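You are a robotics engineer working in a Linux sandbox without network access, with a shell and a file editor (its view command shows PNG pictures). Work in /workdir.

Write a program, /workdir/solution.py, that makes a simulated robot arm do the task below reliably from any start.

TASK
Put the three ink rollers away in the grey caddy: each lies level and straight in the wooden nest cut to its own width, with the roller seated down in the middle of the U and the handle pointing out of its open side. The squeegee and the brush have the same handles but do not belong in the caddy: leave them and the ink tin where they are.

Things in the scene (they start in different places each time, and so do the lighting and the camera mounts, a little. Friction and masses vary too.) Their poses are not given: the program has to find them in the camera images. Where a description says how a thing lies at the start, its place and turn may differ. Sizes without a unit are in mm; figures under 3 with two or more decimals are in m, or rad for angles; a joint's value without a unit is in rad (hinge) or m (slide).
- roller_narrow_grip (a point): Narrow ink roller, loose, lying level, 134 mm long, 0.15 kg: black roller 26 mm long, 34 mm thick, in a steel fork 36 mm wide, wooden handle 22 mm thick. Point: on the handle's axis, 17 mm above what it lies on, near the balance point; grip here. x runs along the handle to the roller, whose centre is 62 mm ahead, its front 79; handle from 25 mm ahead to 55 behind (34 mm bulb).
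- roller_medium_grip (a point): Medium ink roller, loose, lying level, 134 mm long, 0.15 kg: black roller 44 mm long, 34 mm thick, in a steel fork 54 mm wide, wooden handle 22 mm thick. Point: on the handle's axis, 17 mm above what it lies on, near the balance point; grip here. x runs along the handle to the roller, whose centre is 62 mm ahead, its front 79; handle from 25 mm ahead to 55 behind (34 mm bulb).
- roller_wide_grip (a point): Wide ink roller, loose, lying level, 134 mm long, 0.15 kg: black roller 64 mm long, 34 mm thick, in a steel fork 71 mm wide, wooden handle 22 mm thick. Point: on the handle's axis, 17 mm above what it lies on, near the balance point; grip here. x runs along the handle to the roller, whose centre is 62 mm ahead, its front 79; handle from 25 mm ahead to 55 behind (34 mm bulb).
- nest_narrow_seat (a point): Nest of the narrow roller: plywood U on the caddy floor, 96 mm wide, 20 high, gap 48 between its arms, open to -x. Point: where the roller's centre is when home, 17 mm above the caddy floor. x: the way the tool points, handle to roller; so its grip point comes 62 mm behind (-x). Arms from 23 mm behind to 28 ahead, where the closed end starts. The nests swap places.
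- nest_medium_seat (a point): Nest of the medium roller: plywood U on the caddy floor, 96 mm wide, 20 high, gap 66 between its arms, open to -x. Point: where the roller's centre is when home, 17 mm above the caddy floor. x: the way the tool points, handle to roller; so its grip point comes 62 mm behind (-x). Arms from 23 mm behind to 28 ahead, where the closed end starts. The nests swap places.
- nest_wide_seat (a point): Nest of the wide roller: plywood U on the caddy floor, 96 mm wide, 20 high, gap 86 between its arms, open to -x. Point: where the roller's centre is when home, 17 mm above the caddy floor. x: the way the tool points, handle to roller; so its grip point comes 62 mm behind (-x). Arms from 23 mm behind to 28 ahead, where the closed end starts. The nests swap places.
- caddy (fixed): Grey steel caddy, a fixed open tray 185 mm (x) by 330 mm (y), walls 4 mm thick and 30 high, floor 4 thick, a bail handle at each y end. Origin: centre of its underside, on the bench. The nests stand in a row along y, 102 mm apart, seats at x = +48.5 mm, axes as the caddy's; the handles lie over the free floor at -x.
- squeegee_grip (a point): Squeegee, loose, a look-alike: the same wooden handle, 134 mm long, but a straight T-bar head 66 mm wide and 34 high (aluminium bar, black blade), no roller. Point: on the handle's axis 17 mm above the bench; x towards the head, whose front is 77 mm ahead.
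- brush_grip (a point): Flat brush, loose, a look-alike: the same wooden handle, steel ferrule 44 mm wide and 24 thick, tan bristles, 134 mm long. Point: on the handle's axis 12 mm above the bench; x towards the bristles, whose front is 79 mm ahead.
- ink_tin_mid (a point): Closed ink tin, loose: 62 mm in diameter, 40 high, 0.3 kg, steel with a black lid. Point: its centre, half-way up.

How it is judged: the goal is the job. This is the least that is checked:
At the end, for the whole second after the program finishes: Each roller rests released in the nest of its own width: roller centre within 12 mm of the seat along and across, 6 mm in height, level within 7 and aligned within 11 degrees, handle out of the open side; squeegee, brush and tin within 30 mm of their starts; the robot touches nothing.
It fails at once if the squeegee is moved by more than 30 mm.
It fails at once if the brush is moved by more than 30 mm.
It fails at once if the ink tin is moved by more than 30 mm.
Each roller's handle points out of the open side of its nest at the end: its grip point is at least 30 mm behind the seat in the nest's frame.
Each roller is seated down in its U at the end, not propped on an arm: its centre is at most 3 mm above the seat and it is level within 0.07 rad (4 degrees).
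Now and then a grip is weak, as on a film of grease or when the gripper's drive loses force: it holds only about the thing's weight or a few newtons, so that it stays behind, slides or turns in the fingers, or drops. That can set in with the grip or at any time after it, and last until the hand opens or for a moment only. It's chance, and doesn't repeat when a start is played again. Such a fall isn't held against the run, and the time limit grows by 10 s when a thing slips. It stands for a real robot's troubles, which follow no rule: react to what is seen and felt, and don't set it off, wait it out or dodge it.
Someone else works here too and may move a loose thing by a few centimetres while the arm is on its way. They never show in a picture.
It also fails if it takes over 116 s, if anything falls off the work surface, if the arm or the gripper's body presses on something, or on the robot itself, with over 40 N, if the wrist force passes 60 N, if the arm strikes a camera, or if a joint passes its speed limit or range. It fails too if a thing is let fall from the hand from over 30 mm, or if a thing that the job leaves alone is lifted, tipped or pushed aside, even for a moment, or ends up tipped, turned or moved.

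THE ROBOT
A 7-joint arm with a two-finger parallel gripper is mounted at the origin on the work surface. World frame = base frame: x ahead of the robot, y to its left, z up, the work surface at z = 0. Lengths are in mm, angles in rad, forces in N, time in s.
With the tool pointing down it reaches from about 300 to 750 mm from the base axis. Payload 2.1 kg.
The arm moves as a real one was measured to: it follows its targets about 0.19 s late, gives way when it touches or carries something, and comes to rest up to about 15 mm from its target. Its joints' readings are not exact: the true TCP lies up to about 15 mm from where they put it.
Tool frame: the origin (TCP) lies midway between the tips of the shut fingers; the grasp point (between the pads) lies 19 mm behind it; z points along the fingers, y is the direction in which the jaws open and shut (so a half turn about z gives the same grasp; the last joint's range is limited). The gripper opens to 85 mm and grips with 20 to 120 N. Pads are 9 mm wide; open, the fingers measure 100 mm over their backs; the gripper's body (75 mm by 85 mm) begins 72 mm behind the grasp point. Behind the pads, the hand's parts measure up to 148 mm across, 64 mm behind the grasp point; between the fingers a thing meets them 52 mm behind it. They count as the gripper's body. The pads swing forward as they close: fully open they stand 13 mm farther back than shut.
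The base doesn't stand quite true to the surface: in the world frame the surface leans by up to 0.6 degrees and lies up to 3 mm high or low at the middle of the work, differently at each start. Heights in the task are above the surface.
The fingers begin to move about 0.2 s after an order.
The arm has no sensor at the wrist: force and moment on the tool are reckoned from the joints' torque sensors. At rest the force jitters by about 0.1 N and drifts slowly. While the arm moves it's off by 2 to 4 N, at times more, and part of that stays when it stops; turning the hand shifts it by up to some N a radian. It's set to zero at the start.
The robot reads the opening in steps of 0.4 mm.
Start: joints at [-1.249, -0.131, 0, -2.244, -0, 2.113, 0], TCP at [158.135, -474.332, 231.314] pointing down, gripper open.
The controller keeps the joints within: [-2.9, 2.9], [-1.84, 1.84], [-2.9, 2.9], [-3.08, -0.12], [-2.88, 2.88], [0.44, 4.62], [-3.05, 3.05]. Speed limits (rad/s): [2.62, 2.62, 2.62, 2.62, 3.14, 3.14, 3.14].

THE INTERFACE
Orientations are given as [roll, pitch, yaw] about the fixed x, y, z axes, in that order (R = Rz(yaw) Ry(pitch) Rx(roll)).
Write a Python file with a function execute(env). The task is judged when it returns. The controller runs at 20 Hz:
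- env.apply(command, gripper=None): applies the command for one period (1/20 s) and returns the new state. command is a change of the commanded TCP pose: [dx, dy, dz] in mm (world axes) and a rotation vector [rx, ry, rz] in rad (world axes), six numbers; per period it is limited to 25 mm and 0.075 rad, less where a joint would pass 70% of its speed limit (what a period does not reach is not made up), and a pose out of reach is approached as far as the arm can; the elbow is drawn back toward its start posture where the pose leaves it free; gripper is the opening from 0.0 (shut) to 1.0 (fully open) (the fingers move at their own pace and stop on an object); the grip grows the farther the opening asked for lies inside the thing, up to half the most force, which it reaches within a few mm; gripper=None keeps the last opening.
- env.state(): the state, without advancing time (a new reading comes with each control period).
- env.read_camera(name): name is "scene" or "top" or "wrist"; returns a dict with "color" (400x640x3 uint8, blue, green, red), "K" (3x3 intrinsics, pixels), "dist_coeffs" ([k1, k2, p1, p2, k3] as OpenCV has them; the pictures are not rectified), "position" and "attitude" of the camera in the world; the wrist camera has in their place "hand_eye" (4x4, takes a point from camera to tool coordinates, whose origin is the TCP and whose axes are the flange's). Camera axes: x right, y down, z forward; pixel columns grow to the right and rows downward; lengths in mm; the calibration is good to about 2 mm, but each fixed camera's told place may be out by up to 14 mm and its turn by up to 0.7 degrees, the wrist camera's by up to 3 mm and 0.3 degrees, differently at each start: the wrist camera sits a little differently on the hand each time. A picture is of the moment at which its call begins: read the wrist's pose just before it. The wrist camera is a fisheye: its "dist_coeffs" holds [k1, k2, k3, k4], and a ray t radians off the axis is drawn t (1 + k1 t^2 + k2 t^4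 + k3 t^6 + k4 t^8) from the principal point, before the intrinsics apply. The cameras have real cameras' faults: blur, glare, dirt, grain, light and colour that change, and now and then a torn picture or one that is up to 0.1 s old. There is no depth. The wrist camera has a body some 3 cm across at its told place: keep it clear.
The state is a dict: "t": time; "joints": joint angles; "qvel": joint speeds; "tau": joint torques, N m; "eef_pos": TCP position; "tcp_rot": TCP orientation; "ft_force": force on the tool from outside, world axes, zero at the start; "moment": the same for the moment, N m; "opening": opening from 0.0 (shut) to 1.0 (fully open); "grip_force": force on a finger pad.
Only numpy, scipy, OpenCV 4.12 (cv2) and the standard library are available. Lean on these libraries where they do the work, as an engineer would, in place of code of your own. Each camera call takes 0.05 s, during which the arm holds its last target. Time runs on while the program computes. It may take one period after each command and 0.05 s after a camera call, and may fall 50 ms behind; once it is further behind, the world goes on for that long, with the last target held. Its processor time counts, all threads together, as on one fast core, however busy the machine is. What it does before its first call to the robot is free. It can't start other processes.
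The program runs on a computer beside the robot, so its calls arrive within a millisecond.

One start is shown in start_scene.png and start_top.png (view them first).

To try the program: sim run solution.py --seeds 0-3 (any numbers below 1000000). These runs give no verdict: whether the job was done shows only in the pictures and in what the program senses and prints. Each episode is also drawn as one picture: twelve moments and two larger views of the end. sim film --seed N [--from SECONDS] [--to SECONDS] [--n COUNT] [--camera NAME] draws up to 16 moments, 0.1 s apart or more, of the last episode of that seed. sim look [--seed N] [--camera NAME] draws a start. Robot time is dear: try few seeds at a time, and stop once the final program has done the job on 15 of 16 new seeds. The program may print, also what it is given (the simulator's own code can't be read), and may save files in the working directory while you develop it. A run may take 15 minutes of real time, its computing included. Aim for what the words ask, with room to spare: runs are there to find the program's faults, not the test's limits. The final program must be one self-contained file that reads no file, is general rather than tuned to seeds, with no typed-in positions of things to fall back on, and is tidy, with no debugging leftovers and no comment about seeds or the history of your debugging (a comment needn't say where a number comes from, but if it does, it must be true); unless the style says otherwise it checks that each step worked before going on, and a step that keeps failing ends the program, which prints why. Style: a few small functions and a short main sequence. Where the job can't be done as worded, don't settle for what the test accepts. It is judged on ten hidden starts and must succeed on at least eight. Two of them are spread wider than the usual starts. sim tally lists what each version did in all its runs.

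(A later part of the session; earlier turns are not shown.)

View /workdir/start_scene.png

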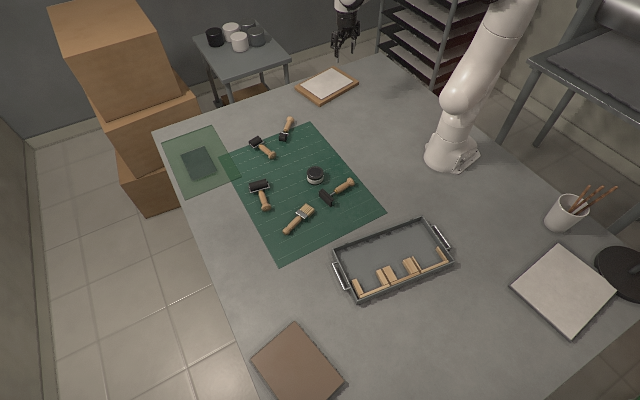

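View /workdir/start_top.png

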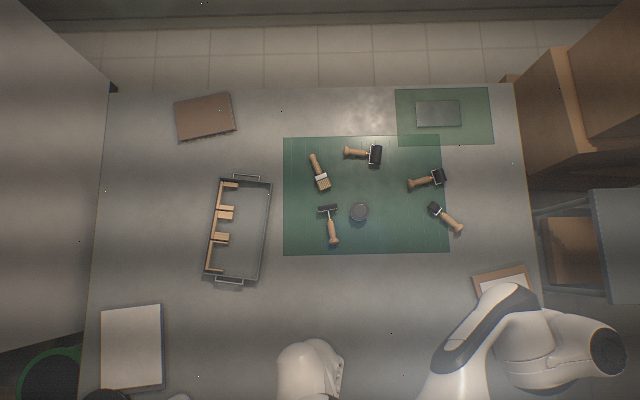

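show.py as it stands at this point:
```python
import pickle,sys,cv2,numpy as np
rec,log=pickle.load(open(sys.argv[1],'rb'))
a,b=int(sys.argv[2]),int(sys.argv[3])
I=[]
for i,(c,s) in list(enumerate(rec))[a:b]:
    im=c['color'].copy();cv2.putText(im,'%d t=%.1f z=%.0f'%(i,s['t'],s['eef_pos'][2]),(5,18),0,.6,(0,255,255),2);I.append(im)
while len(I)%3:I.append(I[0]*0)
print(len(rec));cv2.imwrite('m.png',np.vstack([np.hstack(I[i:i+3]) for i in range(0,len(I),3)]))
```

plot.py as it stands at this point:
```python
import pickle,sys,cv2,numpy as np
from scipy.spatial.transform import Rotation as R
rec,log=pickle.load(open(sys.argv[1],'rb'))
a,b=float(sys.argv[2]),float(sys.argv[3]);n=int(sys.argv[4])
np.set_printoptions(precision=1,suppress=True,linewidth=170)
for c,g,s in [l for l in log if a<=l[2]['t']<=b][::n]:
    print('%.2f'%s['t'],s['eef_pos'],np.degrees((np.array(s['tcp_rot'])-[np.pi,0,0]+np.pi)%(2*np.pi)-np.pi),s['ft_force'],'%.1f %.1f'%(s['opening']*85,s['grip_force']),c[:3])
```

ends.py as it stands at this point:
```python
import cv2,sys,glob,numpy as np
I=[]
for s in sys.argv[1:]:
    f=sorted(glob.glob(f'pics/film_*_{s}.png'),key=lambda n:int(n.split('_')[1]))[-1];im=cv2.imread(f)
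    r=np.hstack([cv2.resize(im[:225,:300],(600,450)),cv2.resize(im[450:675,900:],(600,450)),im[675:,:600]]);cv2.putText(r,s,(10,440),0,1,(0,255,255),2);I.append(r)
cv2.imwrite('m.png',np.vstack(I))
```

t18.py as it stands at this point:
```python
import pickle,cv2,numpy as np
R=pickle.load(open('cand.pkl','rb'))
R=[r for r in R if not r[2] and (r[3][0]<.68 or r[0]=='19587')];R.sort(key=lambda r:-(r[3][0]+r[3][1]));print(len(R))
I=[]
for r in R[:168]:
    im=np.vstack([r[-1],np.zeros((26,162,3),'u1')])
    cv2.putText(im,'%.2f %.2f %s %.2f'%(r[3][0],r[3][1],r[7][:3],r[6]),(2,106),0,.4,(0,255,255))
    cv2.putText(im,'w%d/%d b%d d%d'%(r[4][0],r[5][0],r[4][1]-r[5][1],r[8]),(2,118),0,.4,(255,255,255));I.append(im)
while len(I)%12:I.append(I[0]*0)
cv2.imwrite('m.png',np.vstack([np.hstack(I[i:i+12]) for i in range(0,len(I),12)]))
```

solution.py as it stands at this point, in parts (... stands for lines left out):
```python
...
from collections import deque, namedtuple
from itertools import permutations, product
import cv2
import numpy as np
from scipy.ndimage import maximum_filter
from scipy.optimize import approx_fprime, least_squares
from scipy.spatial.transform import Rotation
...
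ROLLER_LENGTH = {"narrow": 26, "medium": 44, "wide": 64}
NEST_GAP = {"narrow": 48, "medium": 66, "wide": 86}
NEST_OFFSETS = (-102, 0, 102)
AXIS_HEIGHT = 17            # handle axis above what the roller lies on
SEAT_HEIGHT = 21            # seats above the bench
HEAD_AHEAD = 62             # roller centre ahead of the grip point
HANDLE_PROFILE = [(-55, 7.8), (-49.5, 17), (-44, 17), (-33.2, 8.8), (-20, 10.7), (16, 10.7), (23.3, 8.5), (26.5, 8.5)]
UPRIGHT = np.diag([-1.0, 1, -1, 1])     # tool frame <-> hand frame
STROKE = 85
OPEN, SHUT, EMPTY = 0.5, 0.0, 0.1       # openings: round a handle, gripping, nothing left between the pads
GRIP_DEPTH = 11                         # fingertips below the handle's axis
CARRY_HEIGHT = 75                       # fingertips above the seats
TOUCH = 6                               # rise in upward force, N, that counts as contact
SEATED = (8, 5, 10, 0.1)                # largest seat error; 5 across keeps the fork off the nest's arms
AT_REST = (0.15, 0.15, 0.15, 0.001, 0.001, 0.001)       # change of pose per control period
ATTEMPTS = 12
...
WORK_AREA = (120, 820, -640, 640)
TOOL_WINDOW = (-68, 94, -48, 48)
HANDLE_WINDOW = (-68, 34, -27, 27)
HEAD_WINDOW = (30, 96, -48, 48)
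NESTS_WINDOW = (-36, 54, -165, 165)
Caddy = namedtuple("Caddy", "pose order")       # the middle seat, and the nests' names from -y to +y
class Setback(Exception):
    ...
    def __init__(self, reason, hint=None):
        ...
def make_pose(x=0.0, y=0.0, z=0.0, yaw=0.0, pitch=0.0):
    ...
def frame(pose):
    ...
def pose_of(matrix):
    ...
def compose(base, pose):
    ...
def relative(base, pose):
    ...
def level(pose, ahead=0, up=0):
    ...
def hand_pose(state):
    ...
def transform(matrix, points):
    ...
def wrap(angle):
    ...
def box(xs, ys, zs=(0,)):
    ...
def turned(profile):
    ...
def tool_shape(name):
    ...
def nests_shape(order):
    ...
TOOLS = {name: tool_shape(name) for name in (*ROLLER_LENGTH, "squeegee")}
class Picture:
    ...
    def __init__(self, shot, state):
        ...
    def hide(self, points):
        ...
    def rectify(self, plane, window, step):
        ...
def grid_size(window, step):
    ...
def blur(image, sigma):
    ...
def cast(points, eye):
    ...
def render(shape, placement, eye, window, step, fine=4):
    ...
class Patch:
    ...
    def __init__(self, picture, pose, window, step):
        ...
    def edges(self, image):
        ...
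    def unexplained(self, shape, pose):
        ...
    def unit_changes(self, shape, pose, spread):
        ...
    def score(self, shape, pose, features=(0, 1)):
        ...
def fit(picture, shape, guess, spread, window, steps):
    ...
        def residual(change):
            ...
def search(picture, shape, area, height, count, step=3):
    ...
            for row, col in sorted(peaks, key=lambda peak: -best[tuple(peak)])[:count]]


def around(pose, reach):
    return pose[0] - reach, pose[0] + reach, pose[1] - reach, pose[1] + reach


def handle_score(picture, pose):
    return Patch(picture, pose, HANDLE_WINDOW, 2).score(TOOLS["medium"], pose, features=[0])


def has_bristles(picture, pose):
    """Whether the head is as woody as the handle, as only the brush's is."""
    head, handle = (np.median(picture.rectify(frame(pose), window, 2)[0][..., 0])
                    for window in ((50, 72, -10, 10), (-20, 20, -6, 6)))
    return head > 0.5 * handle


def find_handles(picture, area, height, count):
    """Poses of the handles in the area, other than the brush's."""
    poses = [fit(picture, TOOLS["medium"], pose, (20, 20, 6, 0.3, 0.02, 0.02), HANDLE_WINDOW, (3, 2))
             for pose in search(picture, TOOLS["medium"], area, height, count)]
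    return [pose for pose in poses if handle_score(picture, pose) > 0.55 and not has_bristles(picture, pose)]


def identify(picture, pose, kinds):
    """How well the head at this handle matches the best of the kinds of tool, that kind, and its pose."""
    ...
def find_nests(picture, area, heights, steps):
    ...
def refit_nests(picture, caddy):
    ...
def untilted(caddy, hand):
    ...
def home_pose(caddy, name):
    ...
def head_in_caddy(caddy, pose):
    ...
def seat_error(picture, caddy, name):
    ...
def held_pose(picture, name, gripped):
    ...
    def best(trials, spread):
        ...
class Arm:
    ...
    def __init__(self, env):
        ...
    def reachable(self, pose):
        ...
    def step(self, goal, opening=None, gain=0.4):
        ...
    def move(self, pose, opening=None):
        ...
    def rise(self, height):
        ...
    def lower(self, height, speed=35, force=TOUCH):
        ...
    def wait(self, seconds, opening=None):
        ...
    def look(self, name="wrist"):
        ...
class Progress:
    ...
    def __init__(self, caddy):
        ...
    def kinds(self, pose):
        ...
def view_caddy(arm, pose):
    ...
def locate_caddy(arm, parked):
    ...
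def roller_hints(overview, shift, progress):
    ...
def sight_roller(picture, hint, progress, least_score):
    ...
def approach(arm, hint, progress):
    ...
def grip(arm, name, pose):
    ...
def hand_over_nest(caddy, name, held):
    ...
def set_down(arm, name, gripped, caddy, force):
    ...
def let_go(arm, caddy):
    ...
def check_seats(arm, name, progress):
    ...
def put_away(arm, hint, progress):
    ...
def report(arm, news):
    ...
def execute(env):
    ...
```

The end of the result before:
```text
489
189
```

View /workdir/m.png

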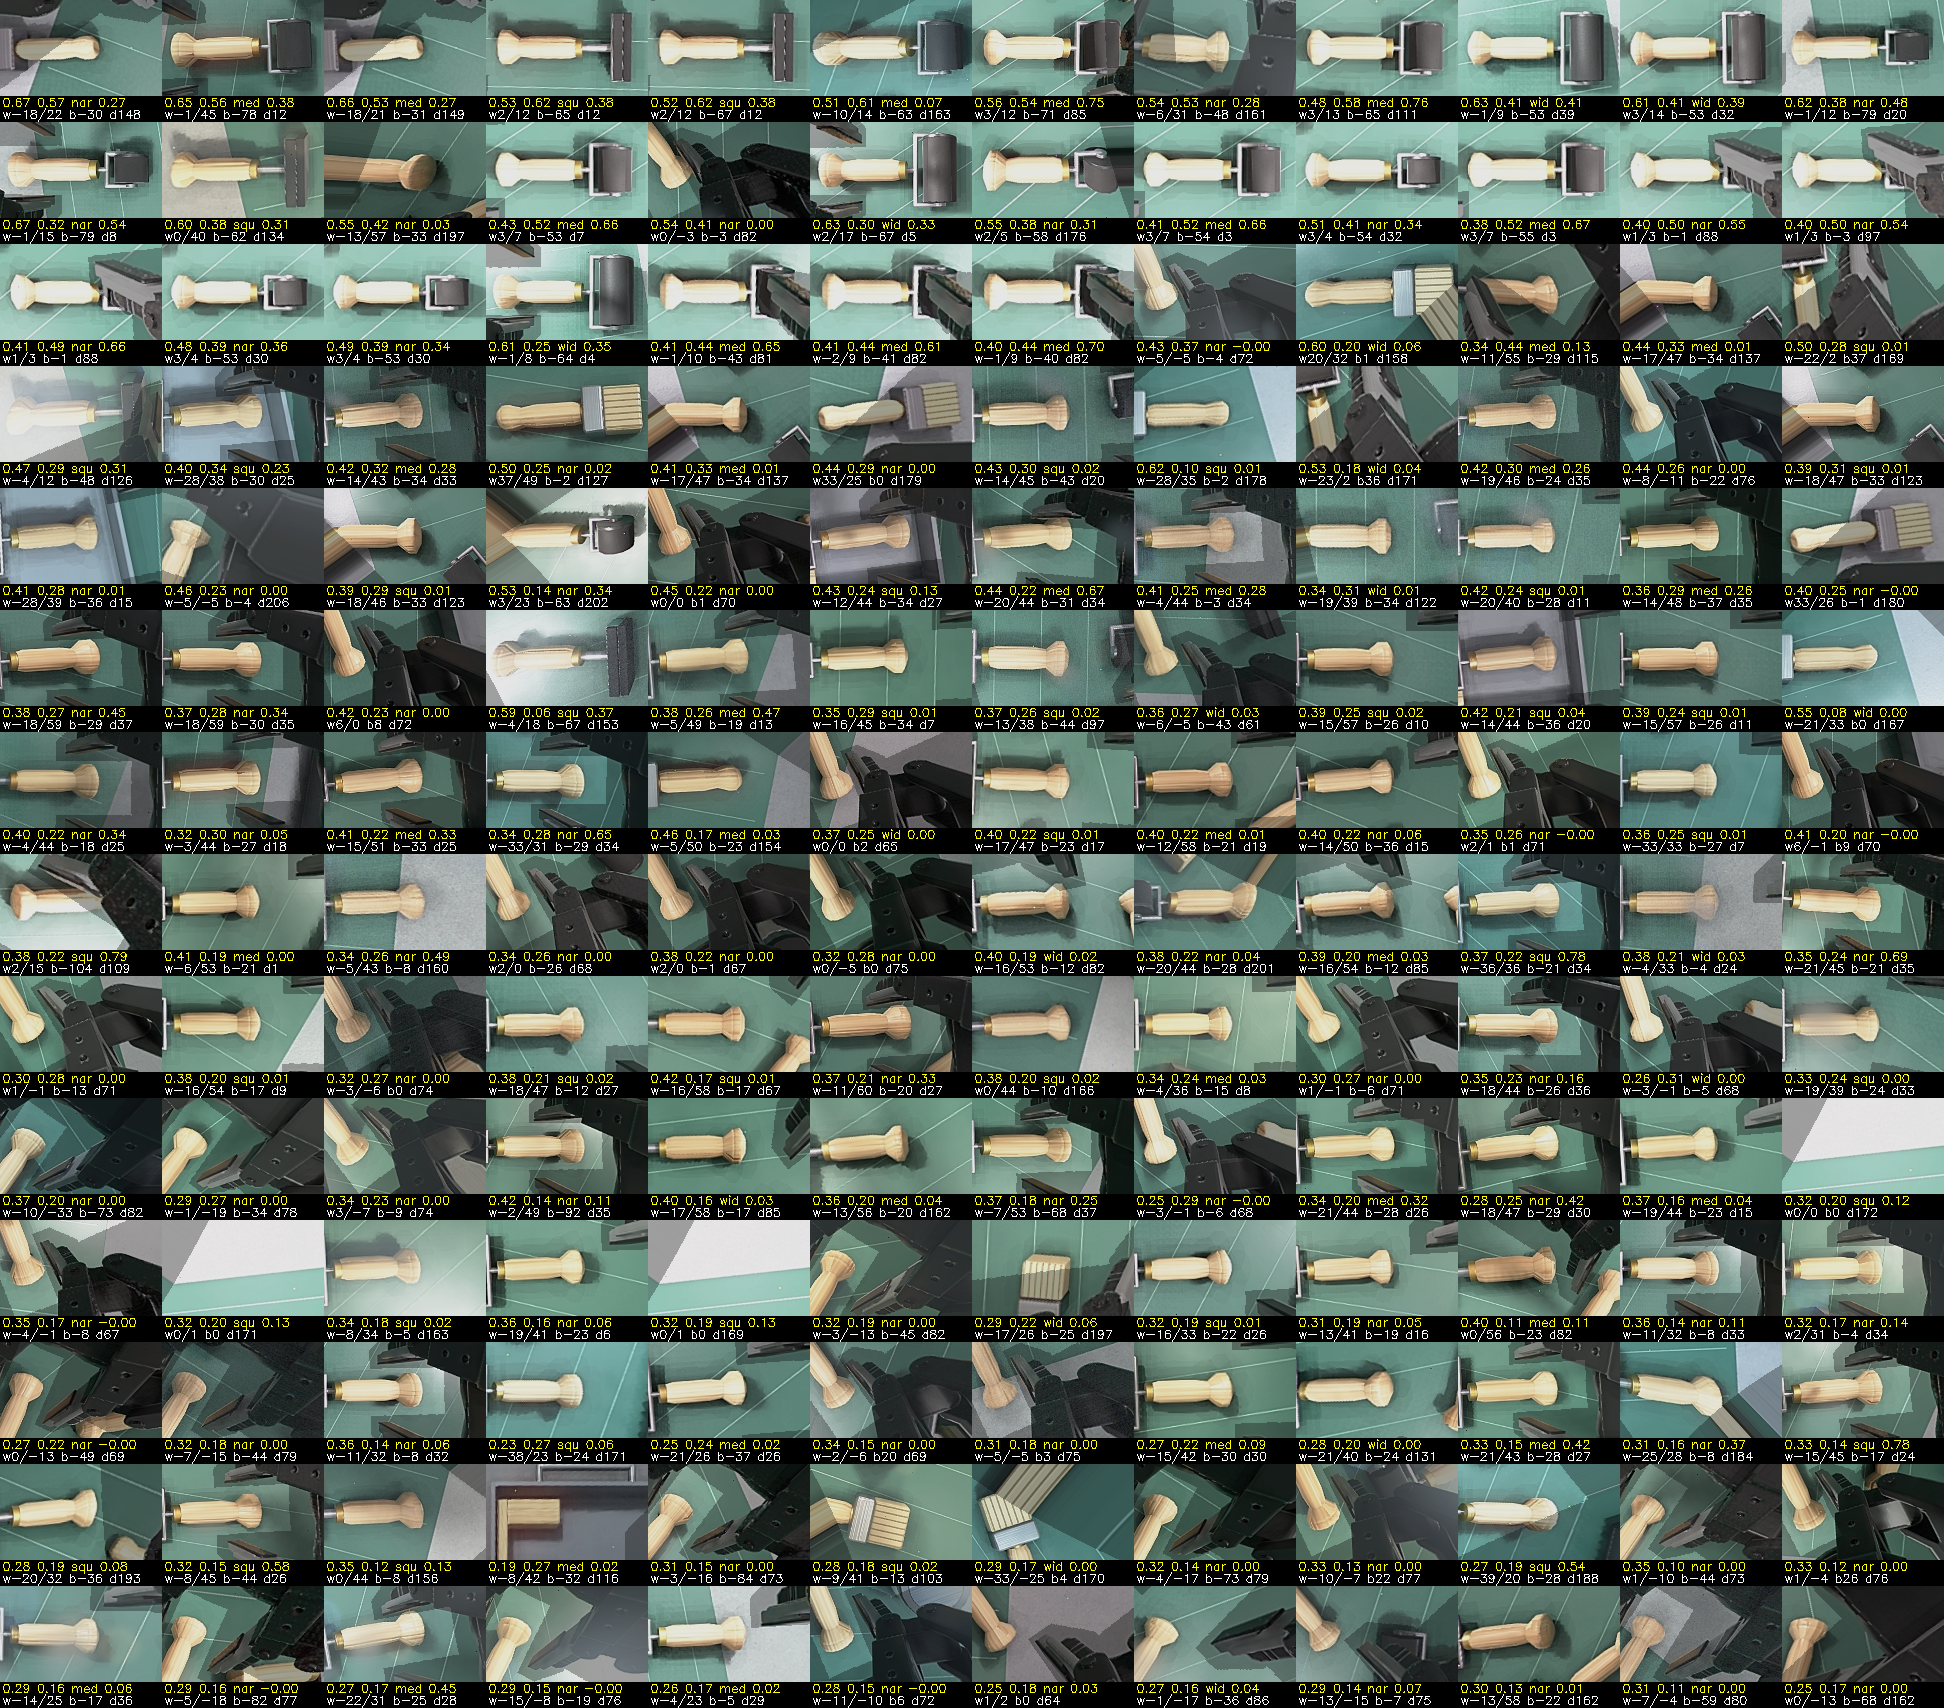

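```bash
cd /workdir && cat > t19.py <<'E'
import pickle,cv2,numpy as np
R=pickle.load(open('cand.pkl','rb'))
R=[r for r in R if max(r[3][0],.7*(r[3][0]+r[3][1]))>.55];R.sort(key=lambda r:-(r[4][1]-r[5][1]));print(len(R))
print([int(r[4][1]-r[5][1]) for r in R])
I=[]
for r in R[:84]:
    im=np.vstack([r[-1],np.zeros((26,162,3),'u1')])
    cv2.putText(im,'%.2f %.2f %s %.2f'%(r[3][0],r[3][1],r[7][:3],r[6]),(2,106),0,.4,(0,255,255))
    cv2.putText(im,'w%d/%d b%d d%d %s'%(r[4][0],r[5][0],r[4][1]-r[5][1],r[8],'T'*r[2]),(2,118),0,.4,(255,255,255));I.append(im)
while len(I)%12:I.append(I[0]*0)
cv2.imwrite('m.png',np.vstack([np.hstack(I[i:i+12]) for i in range(0,len(I),12)]))
E
python3 t19.py
```

View /workdir/m.png

```text
220
[2, 1, 0, 0, -1, -1, -2, -2, -2, -3, -3, -3, -3, -4, -6, -8, -13, -13, -27, -30, -31, -33, -35, -36, -39, -39, -40, -41, -42, -43, -43, -44, -47, -47, -48, -49, -50, -51, -52, -53, -53, -53, -53, -53, -53, -54, -54, -55, -55, -55, -55, -56, -57, -57, -57, -58, -58, -58, -58, -58, -59, -59, -60, -60, -60, -60, -60, -61, -61, -61, -61, -62, -62, -62, -62, -62, -62, -62, -62, -62, -62, -62, -63, -63, -63, -63, -63, -63, -63, -63, -63, -64, -64, -64, -64, -64, -64, -64, -64, -65, -65, -65, -66, -66, -66, -66, -66, -66, -66, -66, -66, -66, -66, -67, -67, -67, -67, -67, -67, -67, -67, -67, -67, -67, -68, -68, -68, -68, -68, -68, -68, -68, -68, -68, -68, -68, -68, -69, -69, -69, -69, -69, -69, -70, -70, -70, -70, -70, -70, -70, -70, -71, -71, -71, -71, -71, -71, -71, -71, -71, -71, -71, -71, -71, -72, -72, -72, -72, -73, -73, -73, -73, -73, -73, -73, -74, -74, -74, -74, -74, -74, -74, -74, -74, -74, -74, -75, -75, -75, -75, -75, -76, -76, -76, -76, -77, -77, -77, -77, -77, -78, -78, -79, -79, -79, -79, -79, -80, -80, -80, -81, -81, -84, -85, -88, -88, -89, -91, -91, -95]
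```

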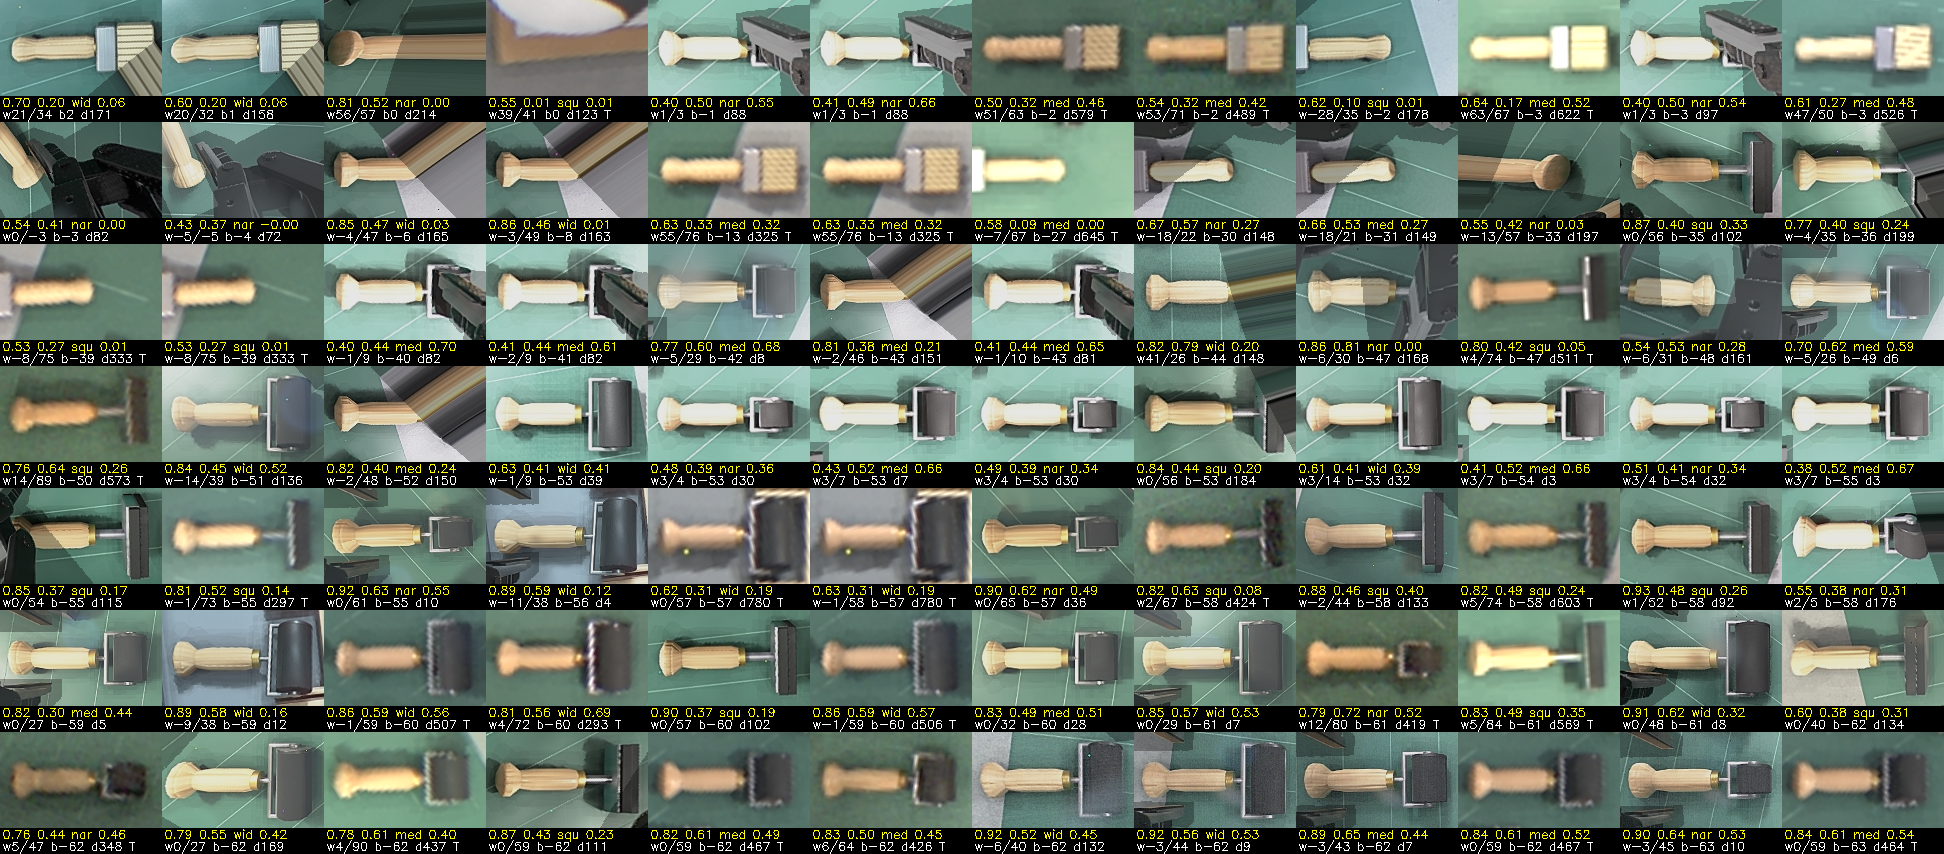

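```bash
cd /workdir && python3 - <<'E'
exec(open('ed.py').read())
sub('def handle_score(','def find_handles(','''def handle_score(picture, pose):
    """How well a handle fits here, by its colour or, where strong light bleaches that, with its brightness."""
    patch = Patch(picture, pose, HANDLE_WINDOW, 2)
    wood, bright = (patch.score(TOOLS["medium"], pose, [feature]) for feature in (0, 1))
    return max(wood, 0.7 * (wood + bright))


def has_bristles(picture, pose):
    """Whether the head is woody or as bright as the handle, as only the brush's is."""
    head, handle = (np.median(picture.rectify(frame(pose), window, 2)[0], axis=(0, 1))
                    for window in ((50, 72, -10, 10), (-20, 20, -6, 6)))
    return head[0] > max(handle[0] / 2, 12) or head[1] > handle[1] - 15


''')
save()
E
cat solution.py dbg.py recorder.py > dev.py && sim run dev.py --seeds 304 2>&1 | grep -v drawn
```

```text
seed 304: ran (74.53 s, 7.03 s of it while the program computed)
  peaks (forces smoothed over 0.04 s; joint_speed as a share of its limit): {'wrist_N': 7.96, 'joint_speed': 0.59}
  printed:
        hs 1.02    hs 1.02    hs 1.01    hs 0.90    hs 0.42    hs 0.49    hs 0.34    hs 0.37    hs 0.38    hs 0.52    hs 0.71    hs 0.75    hs 0.42    hs 0.64    hs 0.75    hs 0.64    hs 0.70  held [ 0.28  0.   12.58  0.01  0.01  0.  ] [ 0.31  1.79 12.36  0.01  0.02 -0.  ]
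      nests [543.02 238.57  24.6    1.84   0.01  -0.02] ('narrow', 'wide', 'medium')
      release 23.2083 [-0.08 -1.89  1.93 -0.   -0.   -0.01] [-2.96 -1.95  5.59] [-0.22  0.38 -0.06]
      nests [545.29 236.15  24.44   1.84   0.01  -0.02] ('narrow', 'wide', 'medium')
        hs 0.72  seat wide [-0.77 -3.13  2.49 -0.  ]
     25.6 s: the wide roller is seated (-0.8 mm along, -3.1 mm across, -0.3 deg)
        hs 0.66    hs 0.63    hs 0.71    hs 0.68    hs 0.91  held [ 0.97  0.   10.34  0.   -0.    0.  ] [ 0.06  0.14 10.32  0.03  0.01 -0.01]
      nests [541.33 241.36  27.07   1.84   0.01  -0.04] ('narrow', 'wide', 'medium')
      release 42.0 [ 0.12 -1.91  2.33 -0.    0.   -0.  ] [-2.28 -1.2   6.32] [-0.18  0.56 -0.02]
      nests [545.11 236.23  24.32   1.84   0.01  -0.02] ('narrow', 'wide', 'medium')
        hs 0.82  seat medium [-0.17 -2.93  2.4  -0.03]
        hs 0.73  seat wide [-0.8  -3.09  2.04 -0.  ]
     44.6 s: the medium roller is seated (-0.2 mm along, -2.9 mm across, -2.0 deg)
        hs 0.62    hs 0.32    hs 0.56    hs 0.31    hs 0.73 53.4 s: the grip is not firm on the handle
        hs 0.63    hs 0.56    hs 0.33    hs 0.75  held [-2.04  0.   13.15  0.01  0.    0.  ] [-1.86 -0.56 12.91  0.09  0.01  0.01]
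      nests [543.74 236.36  21.61   1.84   0.01  -0.02] ('narrow', 'wide', 'medium')
      release 69.775 [-0.62 -0.21  4.81 -0.    0.   -0.  ] [-2.34 -1.44  7.56] [-0.24  0.48 -0.05]
      nests [545.29 236.08  24.43   1.84   0.01  -0.02] ('narrow', 'wide', 'medium')
        hs 0.60  seat narrow [-0.69 -0.4   3.61 -0.05]
        hs 0.82  seat medium [-0.32 -2.8   2.   -0.04]
        hs 0.72  seat wide [-0.6  -3.16  2.32 -0.01]
     72.4 s: the narrow roller is seated (-0.7 mm along, -0.4 mm across, -2.8 deg)
     72.4 s: all three rollers are in their nests
    d/r19804_26924.pkl
1 run
```

```bash
cd /workdir && python3 show.py d/r19804_26924.pkl 14 23; python3 plot.py d/r19804_26924.pkl 52.4 54.2 2
```

View /workdir/m.png

```text
23
52.44 [ 565.8 -328.7    8.7] [ 0.  -0.1 40.2] [3.9 1.8 0.8] 42.6 0.0 [-0.1  0.  -0. ]
52.54 [ 566.2 -329.     9. ] [-0.  -0.1 40.3] [4.  1.7 0.7] 42.6 0.0 [-0.3  0.1 -0.1]
52.64 [ 566.2 -329.2    9.1] [-0.  -0.1 40.3] [3.8 1.5 0.4] 42.6 0.0 [0. 0. 0.]
52.89 [ 566.2 -329.2    9.1] [-0.  -0.  40.3] [3.9 1.5 0.4] 42.6 0.0 [0. 0. 0.]
52.99 [ 566.2 -329.2    9.1] [-0.  -0.  40.3] [4.  1.7 0.4] 42.6 0.0 [0. 0. 0.]
53.09 [ 566.2 -329.2    9.1] [-0.  -0.  40.3] [2.8 2.8 2. ] 29.2 1.1 [0. 0. 0.]
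53.19 [ 566.8 -329.6    9.6] [-0.1 -0.1 40.4] [ 3.5  1.6 -0. ] 18.1 58.9 [0. 0. 0.]
53.29 [ 566.8 -329.6    9.5] [-0.1 -0.1 40.4] [3.4 1.4 0.5] 18.1 58.8 [0. 0. 0.]
53.39 [ 566.8 -329.6    9.5] [-0.1 -0.1 40.4] [ 3.1  1.5 -0.7] 20.1 19.3 [0. 0. 0.]
53.49 [ 566.7 -329.6    9.3] [-0.1 -0.1 40.4] [ 3.5  1.5 -0. ] 20.9 12.8 [0. 0. 0.]
53.59 [ 566.7 -329.5    9.3] [-0.1 -0.1 40.4] [ 3.4  1.5 -0.1] 20.9 12.2 [0. 0. 0.]
53.69 [ 566.7 -329.5    9.3] [-0.1 -0.1 40.4] [ 3.5  1.2 -0.2] 34.3 0.0 [0. 0. 0.]
53.79 [ 566.7 -329.6    9.3] [-0.1 -0.1 40.4] [ 3.6  1.1 -0.4] 42.6 0.0 [0. 0. 0.]
53.89 [ 566.7 -329.6    9.3] [-0.1 -0.1 40.4] [ 3.5  1.1 -0.4] 42.6 0.0 [0. 0. 0.]
53.99 [ 566.7 -329.6    9.2] [-0.1 -0.1 40.4] [ 3.4  1.3 -0.3] 42.6 0.0 [-0.2  0.1  2.6]
54.09 [ 566.8 -329.6    9.3] [-0.1 -0.1 40.4] [ 3.5  1.3 -0.3] 42.6 0.0 [-0.2  0.1  5.4]
54.19 [ 568.  -330.3   10.7] [-0.3 -0.1 40.4] [ 3.7  2.2 -1.7] 42.6 0.0 [-0.2  0.1  7.3]
```

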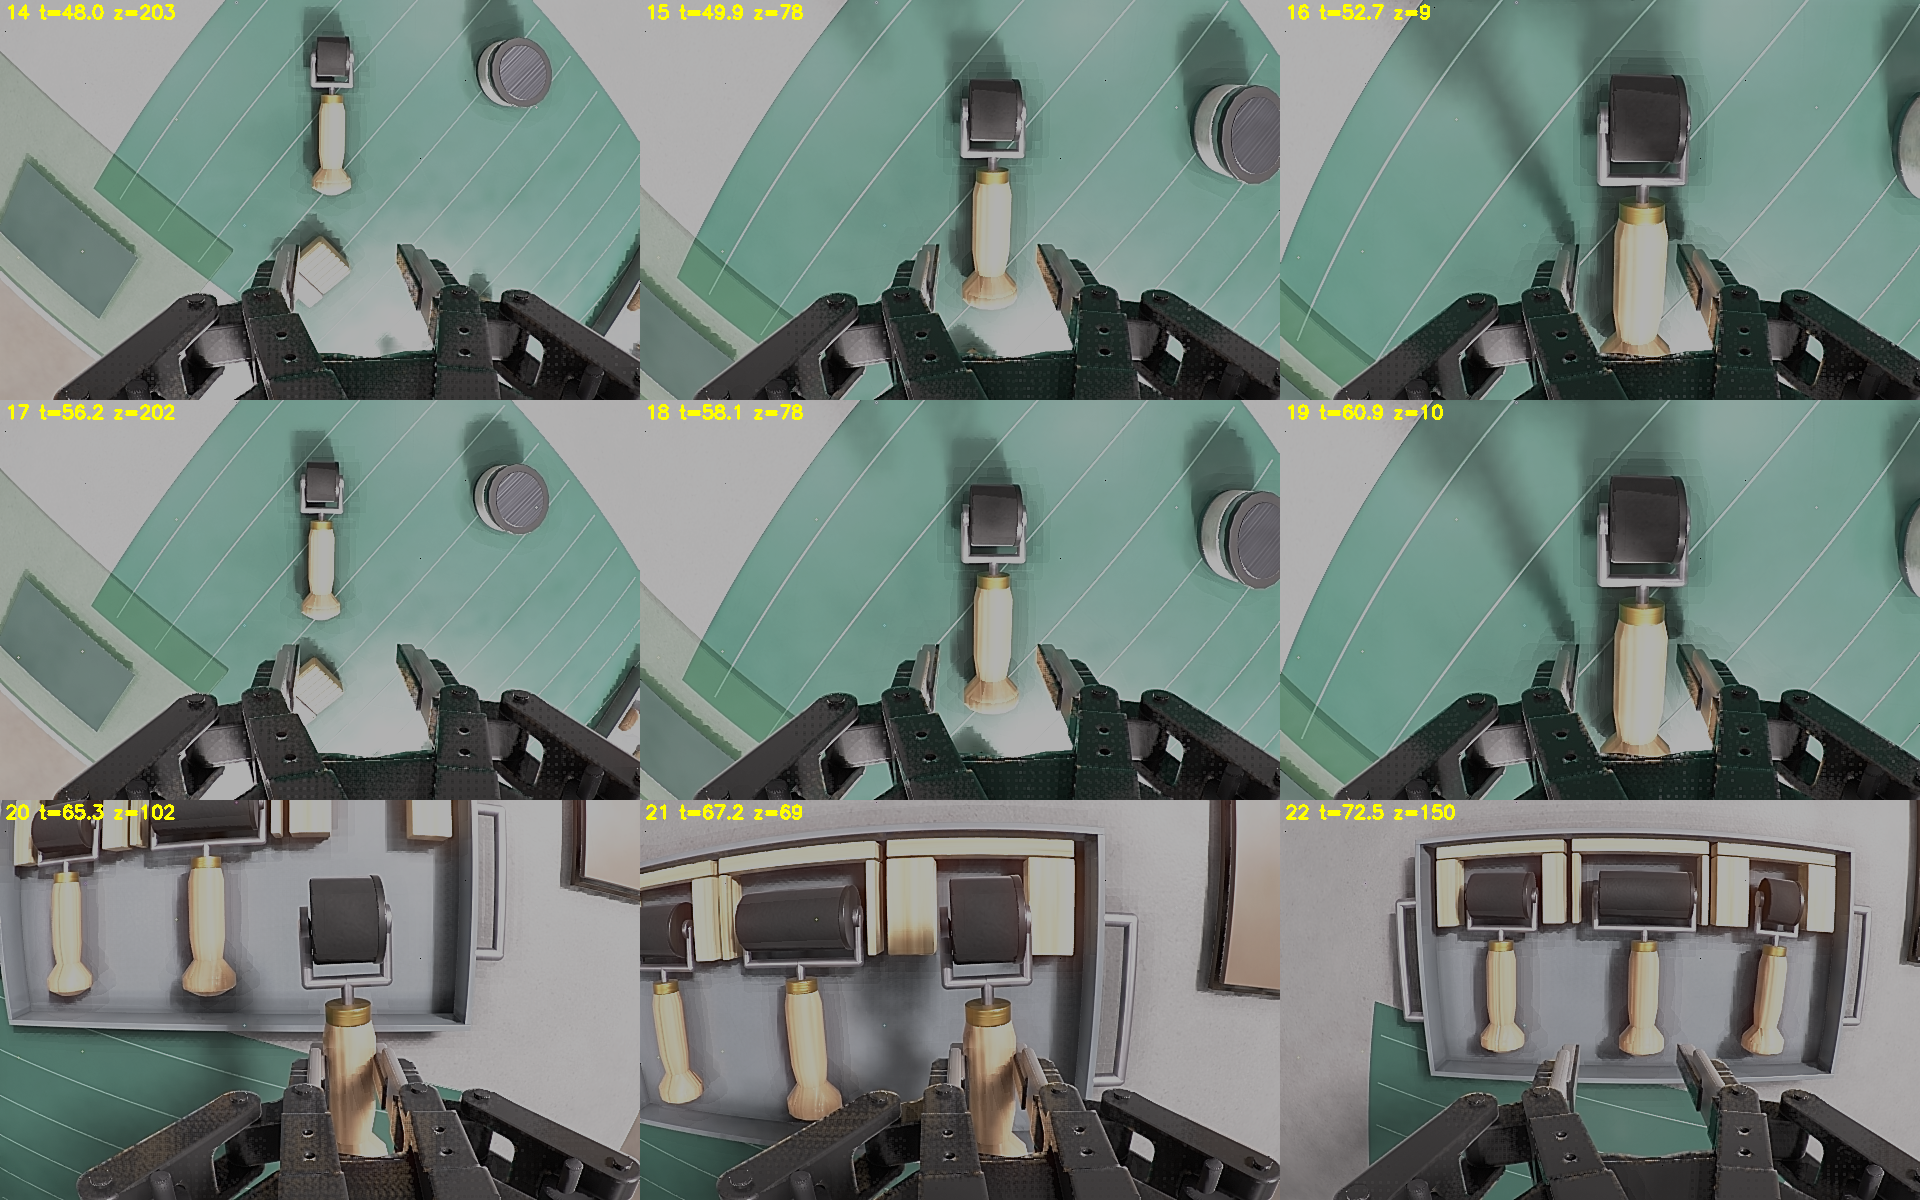

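```bash
cd /workdir && cp solution.py sol_v14.py && python3 - <<'E'
exec(open('ed.py').read())
rep('''    return [pose for pose in poses if handle_score(picture, pose) > 0.55 and not has_bristles(picture, pose)]
''','''    scored = [(handle_score(picture, pose), level(pose, -15)[:2], pose) for pose in poses]
    return [pose for score, middle, pose in scored
            if score > 0.45 and not has_bristles(picture, pose)
            and not any(rival > score and np.linalg.norm(place - middle) < 25 for rival, place, _ in scored)]
''')
rep('"""Poses of the handles in the area, other than the brush\'s."""','"""Poses of the handles in the area, other than the brush\'s; of two fits to one handle the better counts."""')
save()
E
cat > t20.py <<'E'
import pickle,glob,numpy as np,solution as N,sol_v13 as O
from multiprocessing import Pool
def job(f):
    rec,log=pickle.load(open(f,'rb'));out=[]
    c=N.find_nests(N.Picture(*rec[0]),N.WORK_AREA,[21],(3,2));c.pose[2]=21
    for S in (O,N):
        p=S.Picture(*rec[0]);h=S.roller_hints(p,np.zeros(6),S.Progress(c))
        out.append(f[3:8]+' top '+' '.join('%s(%d,%d)'%(S.identify(p,q,list(S.TOOLS))[1][:3],*q[:2]) for q in h))
    n=0
    for i,x in enumerate(rec):
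        p=N.Picture(*x)
        if p.hand_eye is None or x[1]['opening']<.4 or p.hand[2]<50 or 120<p.hand[2]<180: continue
        hi=p.hand[2]>150;hint=N.level(p.hand,15*hi);hint[2]=20;r=[]
        for S in (O,N):
            pr=S.Progress(c);pr.picked=set(S.ROLLER_LENGTH)
            try:k,q=S.sight_roller(S.Picture(*x),hint,pr,0 if hi else .15);r.append((k,*np.round(S.relative(hint,q)[[0,1,3]]/[5,5,.2]).astype(int).tolist()))
            except S.Setback:r.append(None)
        n+=1
        if r[0]!=r[1]:out.append('   %d hi=%s %s'%(i,hi,r))
    return out+['   %d looks'%n]
if __name__=='__main__':
    for o in Pool(4).map(job,sorted(glob.glob('d/r*.pkl'))):print('\n'.join(o))
E
OMP_NUM_THREADS=1 python3 t20.py
```

```text
15259 top med(499,43) nar(527,-156) wid(583,-357) squ(409,-314)
15259 top med(499,43) nar(527,-156) wid(583,-357) squ(409,-314)
   6 looks
15863 top med(474,-46) wid(636,-99) nar(553,-226) squ(351,-27)
15863 top med(474,-46) wid(636,-99) nar(553,-226) squ(351,-27)
   6 looks
15939 top wid(510,-283) med(613,-86) nar(485,-106) squ(756,-33)
15939 top wid(510,-283) med(613,-86) nar(485,-106) squ(756,-33)
   9 looks
16210 top wid(370,-263) med(657,-37) nar(539,-212) squ(646,-142)
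16210 top wid(370,-263) med(657,-37) nar(539,-212) squ(646,-142)
   6 looks
16216 top wid(510,-283) med(613,-86) nar(485,-106) squ(756,-33)
16216 top wid(510,-283) med(613,-86) nar(485,-106) squ(756,-33)
   6 looks
16217 top nar(569,-109) med(639,-212) wid(714,-82) squ(420,-140)
16217 top nar(569,-109) med(639,-212) wid(714,-82) squ(420,-140)
   6 looks
16260 top wid(428,-357) med(418,-162) nar(623,-222) squ(460,-61)
16260 top wid(428,-357) med(418,-162) nar(623,-222) squ(460,-61)
   11 looks
16603 top wid(466,-192) med(572,-81) nar(606,-363) squ(429,-362)
16603 top wid(466,-192) med(572,-81) nar(606,-363) squ(429,-362)
   8 looks
17127 top med(533,-356) med(516,15) nar(664,-50) squ(591,-152)
17127 top med(533,-356) med(516,15) nar(664,-50) squ(591,-152)
   2 looks
17253 top nar(453,63) med(577,-347) wid(439,-359) squ(643,-50) squ(612,-129)
17253 top nar(453,63) med(577,-347) wid(439,-359) squ(612,-129)
   6 looks
18257 top med(545,-69) wid(562,-245) nar(552,-415) squ(420,-101)
18257 top med(545,-69) wid(562,-245) nar(552,-415) squ(420,-101)
   4 looks
18772 top nar(459,-63) wid(508,-244) med(343,-372) squ(580,-61)
18772 top nar(459,-63) wid(508,-244) med(343,-372) squ(580,-61)
   4 looks
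18840 top wid(572,-183) med(457,-170) nar(487,-357) squ(671,-156)
18840 top wid(572,-183) med(457,-170) nar(487,-357) squ(671,-156)
   6 looks
19165 top wid(525,-124) med(545,-212) nar(564,-301) squ(646,-57)
19165 top wid(525,-124) med(545,-212) nar(564,-301) squ(646,-57)
   0 looks
19220 top med(638,21) nar(512,-249) wid(363,-238) squ(621,-134)
19220 top med(638,21) nar(512,-249) wid(363,-238) nar(660,-372) squ(621,-134)
   2 looks
19587 top wid(525,-124) med(545,-212) nar(564,-301) squ(646,-57)
19587 top wid(525,-124) med(545,-212) nar(564,-301) squ(646,-57)
   8 hi=True [None, ('medium', -4, -1, 0)]
   9 hi=True [None, ('narrow', 3, 0, 0)]
   12 hi=True [None, ('medium', -3, 0, 0)]
   13 hi=True [None, ('narrow', 3, 0, 0)]
   16 hi=True [None, ('medium', -2, 0, 0)]
   17 hi=True [None, ('narrow', 3, 0, 0)]
   20 hi=True [None, ('medium', -3, 0, 0)]
   21 hi=True [None, ('narrow', 3, 0, 0)]
   13 looks
19804 top wid(525,-124) med(545,-212) nar(564,-301) squ(646,-57)
19804 top wid(525,-124) med(545,-212) nar(564,-301) squ(646,-57)
   8 hi=True [None, ('medium', -4, -1, 0)]
   9 hi=False [None, ('medium', 0, 1, 0)]
   14 hi=True [None, ('narrow', 5, 1, 0)]
   15 hi=False [None, ('narrow', 0, -1, 0)]
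   17 hi=True [None, ('narrow', 1, 2, 0)]
   18 hi=False [None, ('narrow', -1, -1, 0)]
   8 looks
```

```bash
cd /workdir && md5sum solution.py && sim run solution.py --seeds 400-403 2>&1 | grep -v drawn && python3 ends.py 400 401 402 403
```

View /workdir/m.png

```text
0194f323737107ae9856a4f96322cefd  solution.py
seed 400: ran (69.64 s, 5.89 s of it while the program computed)
  peaks (forces smoothed over 0.04 s; joint_speed as a share of its limit): {'wrist_N': 7.08, 'joint_speed': 0.6}
  printed:
     26.8 s: the medium roller is seated (-0.6 mm along, -1.9 mm across, -1.7 deg)
     48.4 s: the narrow roller is seated (+0.1 mm along, +0.4 mm across, +0.1 deg)
     67.8 s: the wide roller is seated (-1.2 mm along, -0.2 mm across, -1.1 deg)
     67.8 s: all three rollers are in their nests
seed 401: ran (73.84 s, 6.64 s of it while the program computed)
  peaks (forces smoothed over 0.04 s; joint_speed as a share of its limit): {'wrist_N': 7.44, 'joint_speed': 0.56}; upsets: ['roller_narrow was moved 19 mm at 8.6 s']
  printed:
     27.5 s: the wide roller is seated (-0.7 mm along, -1.6 mm across, -0.0 deg)
     49.1 s: the medium roller is seated (-0.8 mm along, -0.4 mm across, -0.2 deg)
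     72.1 s: the narrow roller is seated (+0.1 mm along, +0.2 mm across, -0.5 deg)
     72.1 s: all three rollers are in their nests
seed 402: ran (66.33 s, 6.52 s of it while the program computed)
  peaks (forces smoothed over 0.04 s; joint_speed as a share of its limit): {'wrist_N': 9.52, 'joint_speed': 0.48}; upsets: ['roller_narrow was moved 20 mm at 2.8 s']
  printed:
     26.5 s: the wide roller is seated (-0.7 mm along, -1.7 mm across, -0.5 deg)
     46.3 s: the medium roller is seated (+1.4 mm along, -0.6 mm across, -1.1 deg)
     64.7 s: the narrow roller is seated (+0.2 mm along, -1.4 mm across, -0.4 deg)
     64.7 s: all three rollers are in their nests
seed 403: ran (71.13 s, 6.93 s of it while the program computed)
  peaks (forces smoothed over 0.04 s; joint_speed as a share of its limit): {'wrist_N': 7.31, 'joint_speed': 0.49}; upsets: ['roller_narrow was moved 28 mm at 3.2 s']
  printed:
     30.4 s: the narrow roller is seated (-0.7 mm along, +0.7 mm across, -1.0 deg)
     48.8 s: the medium roller is seated (-1.4 mm along, -1.5 mm across, -0.7 deg)
     69.5 s: the wide roller is seated (+0.5 mm along, +2.0 mm across, +0.7 deg)
     69.5 s: all three rollers are in their nests
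4 run
```

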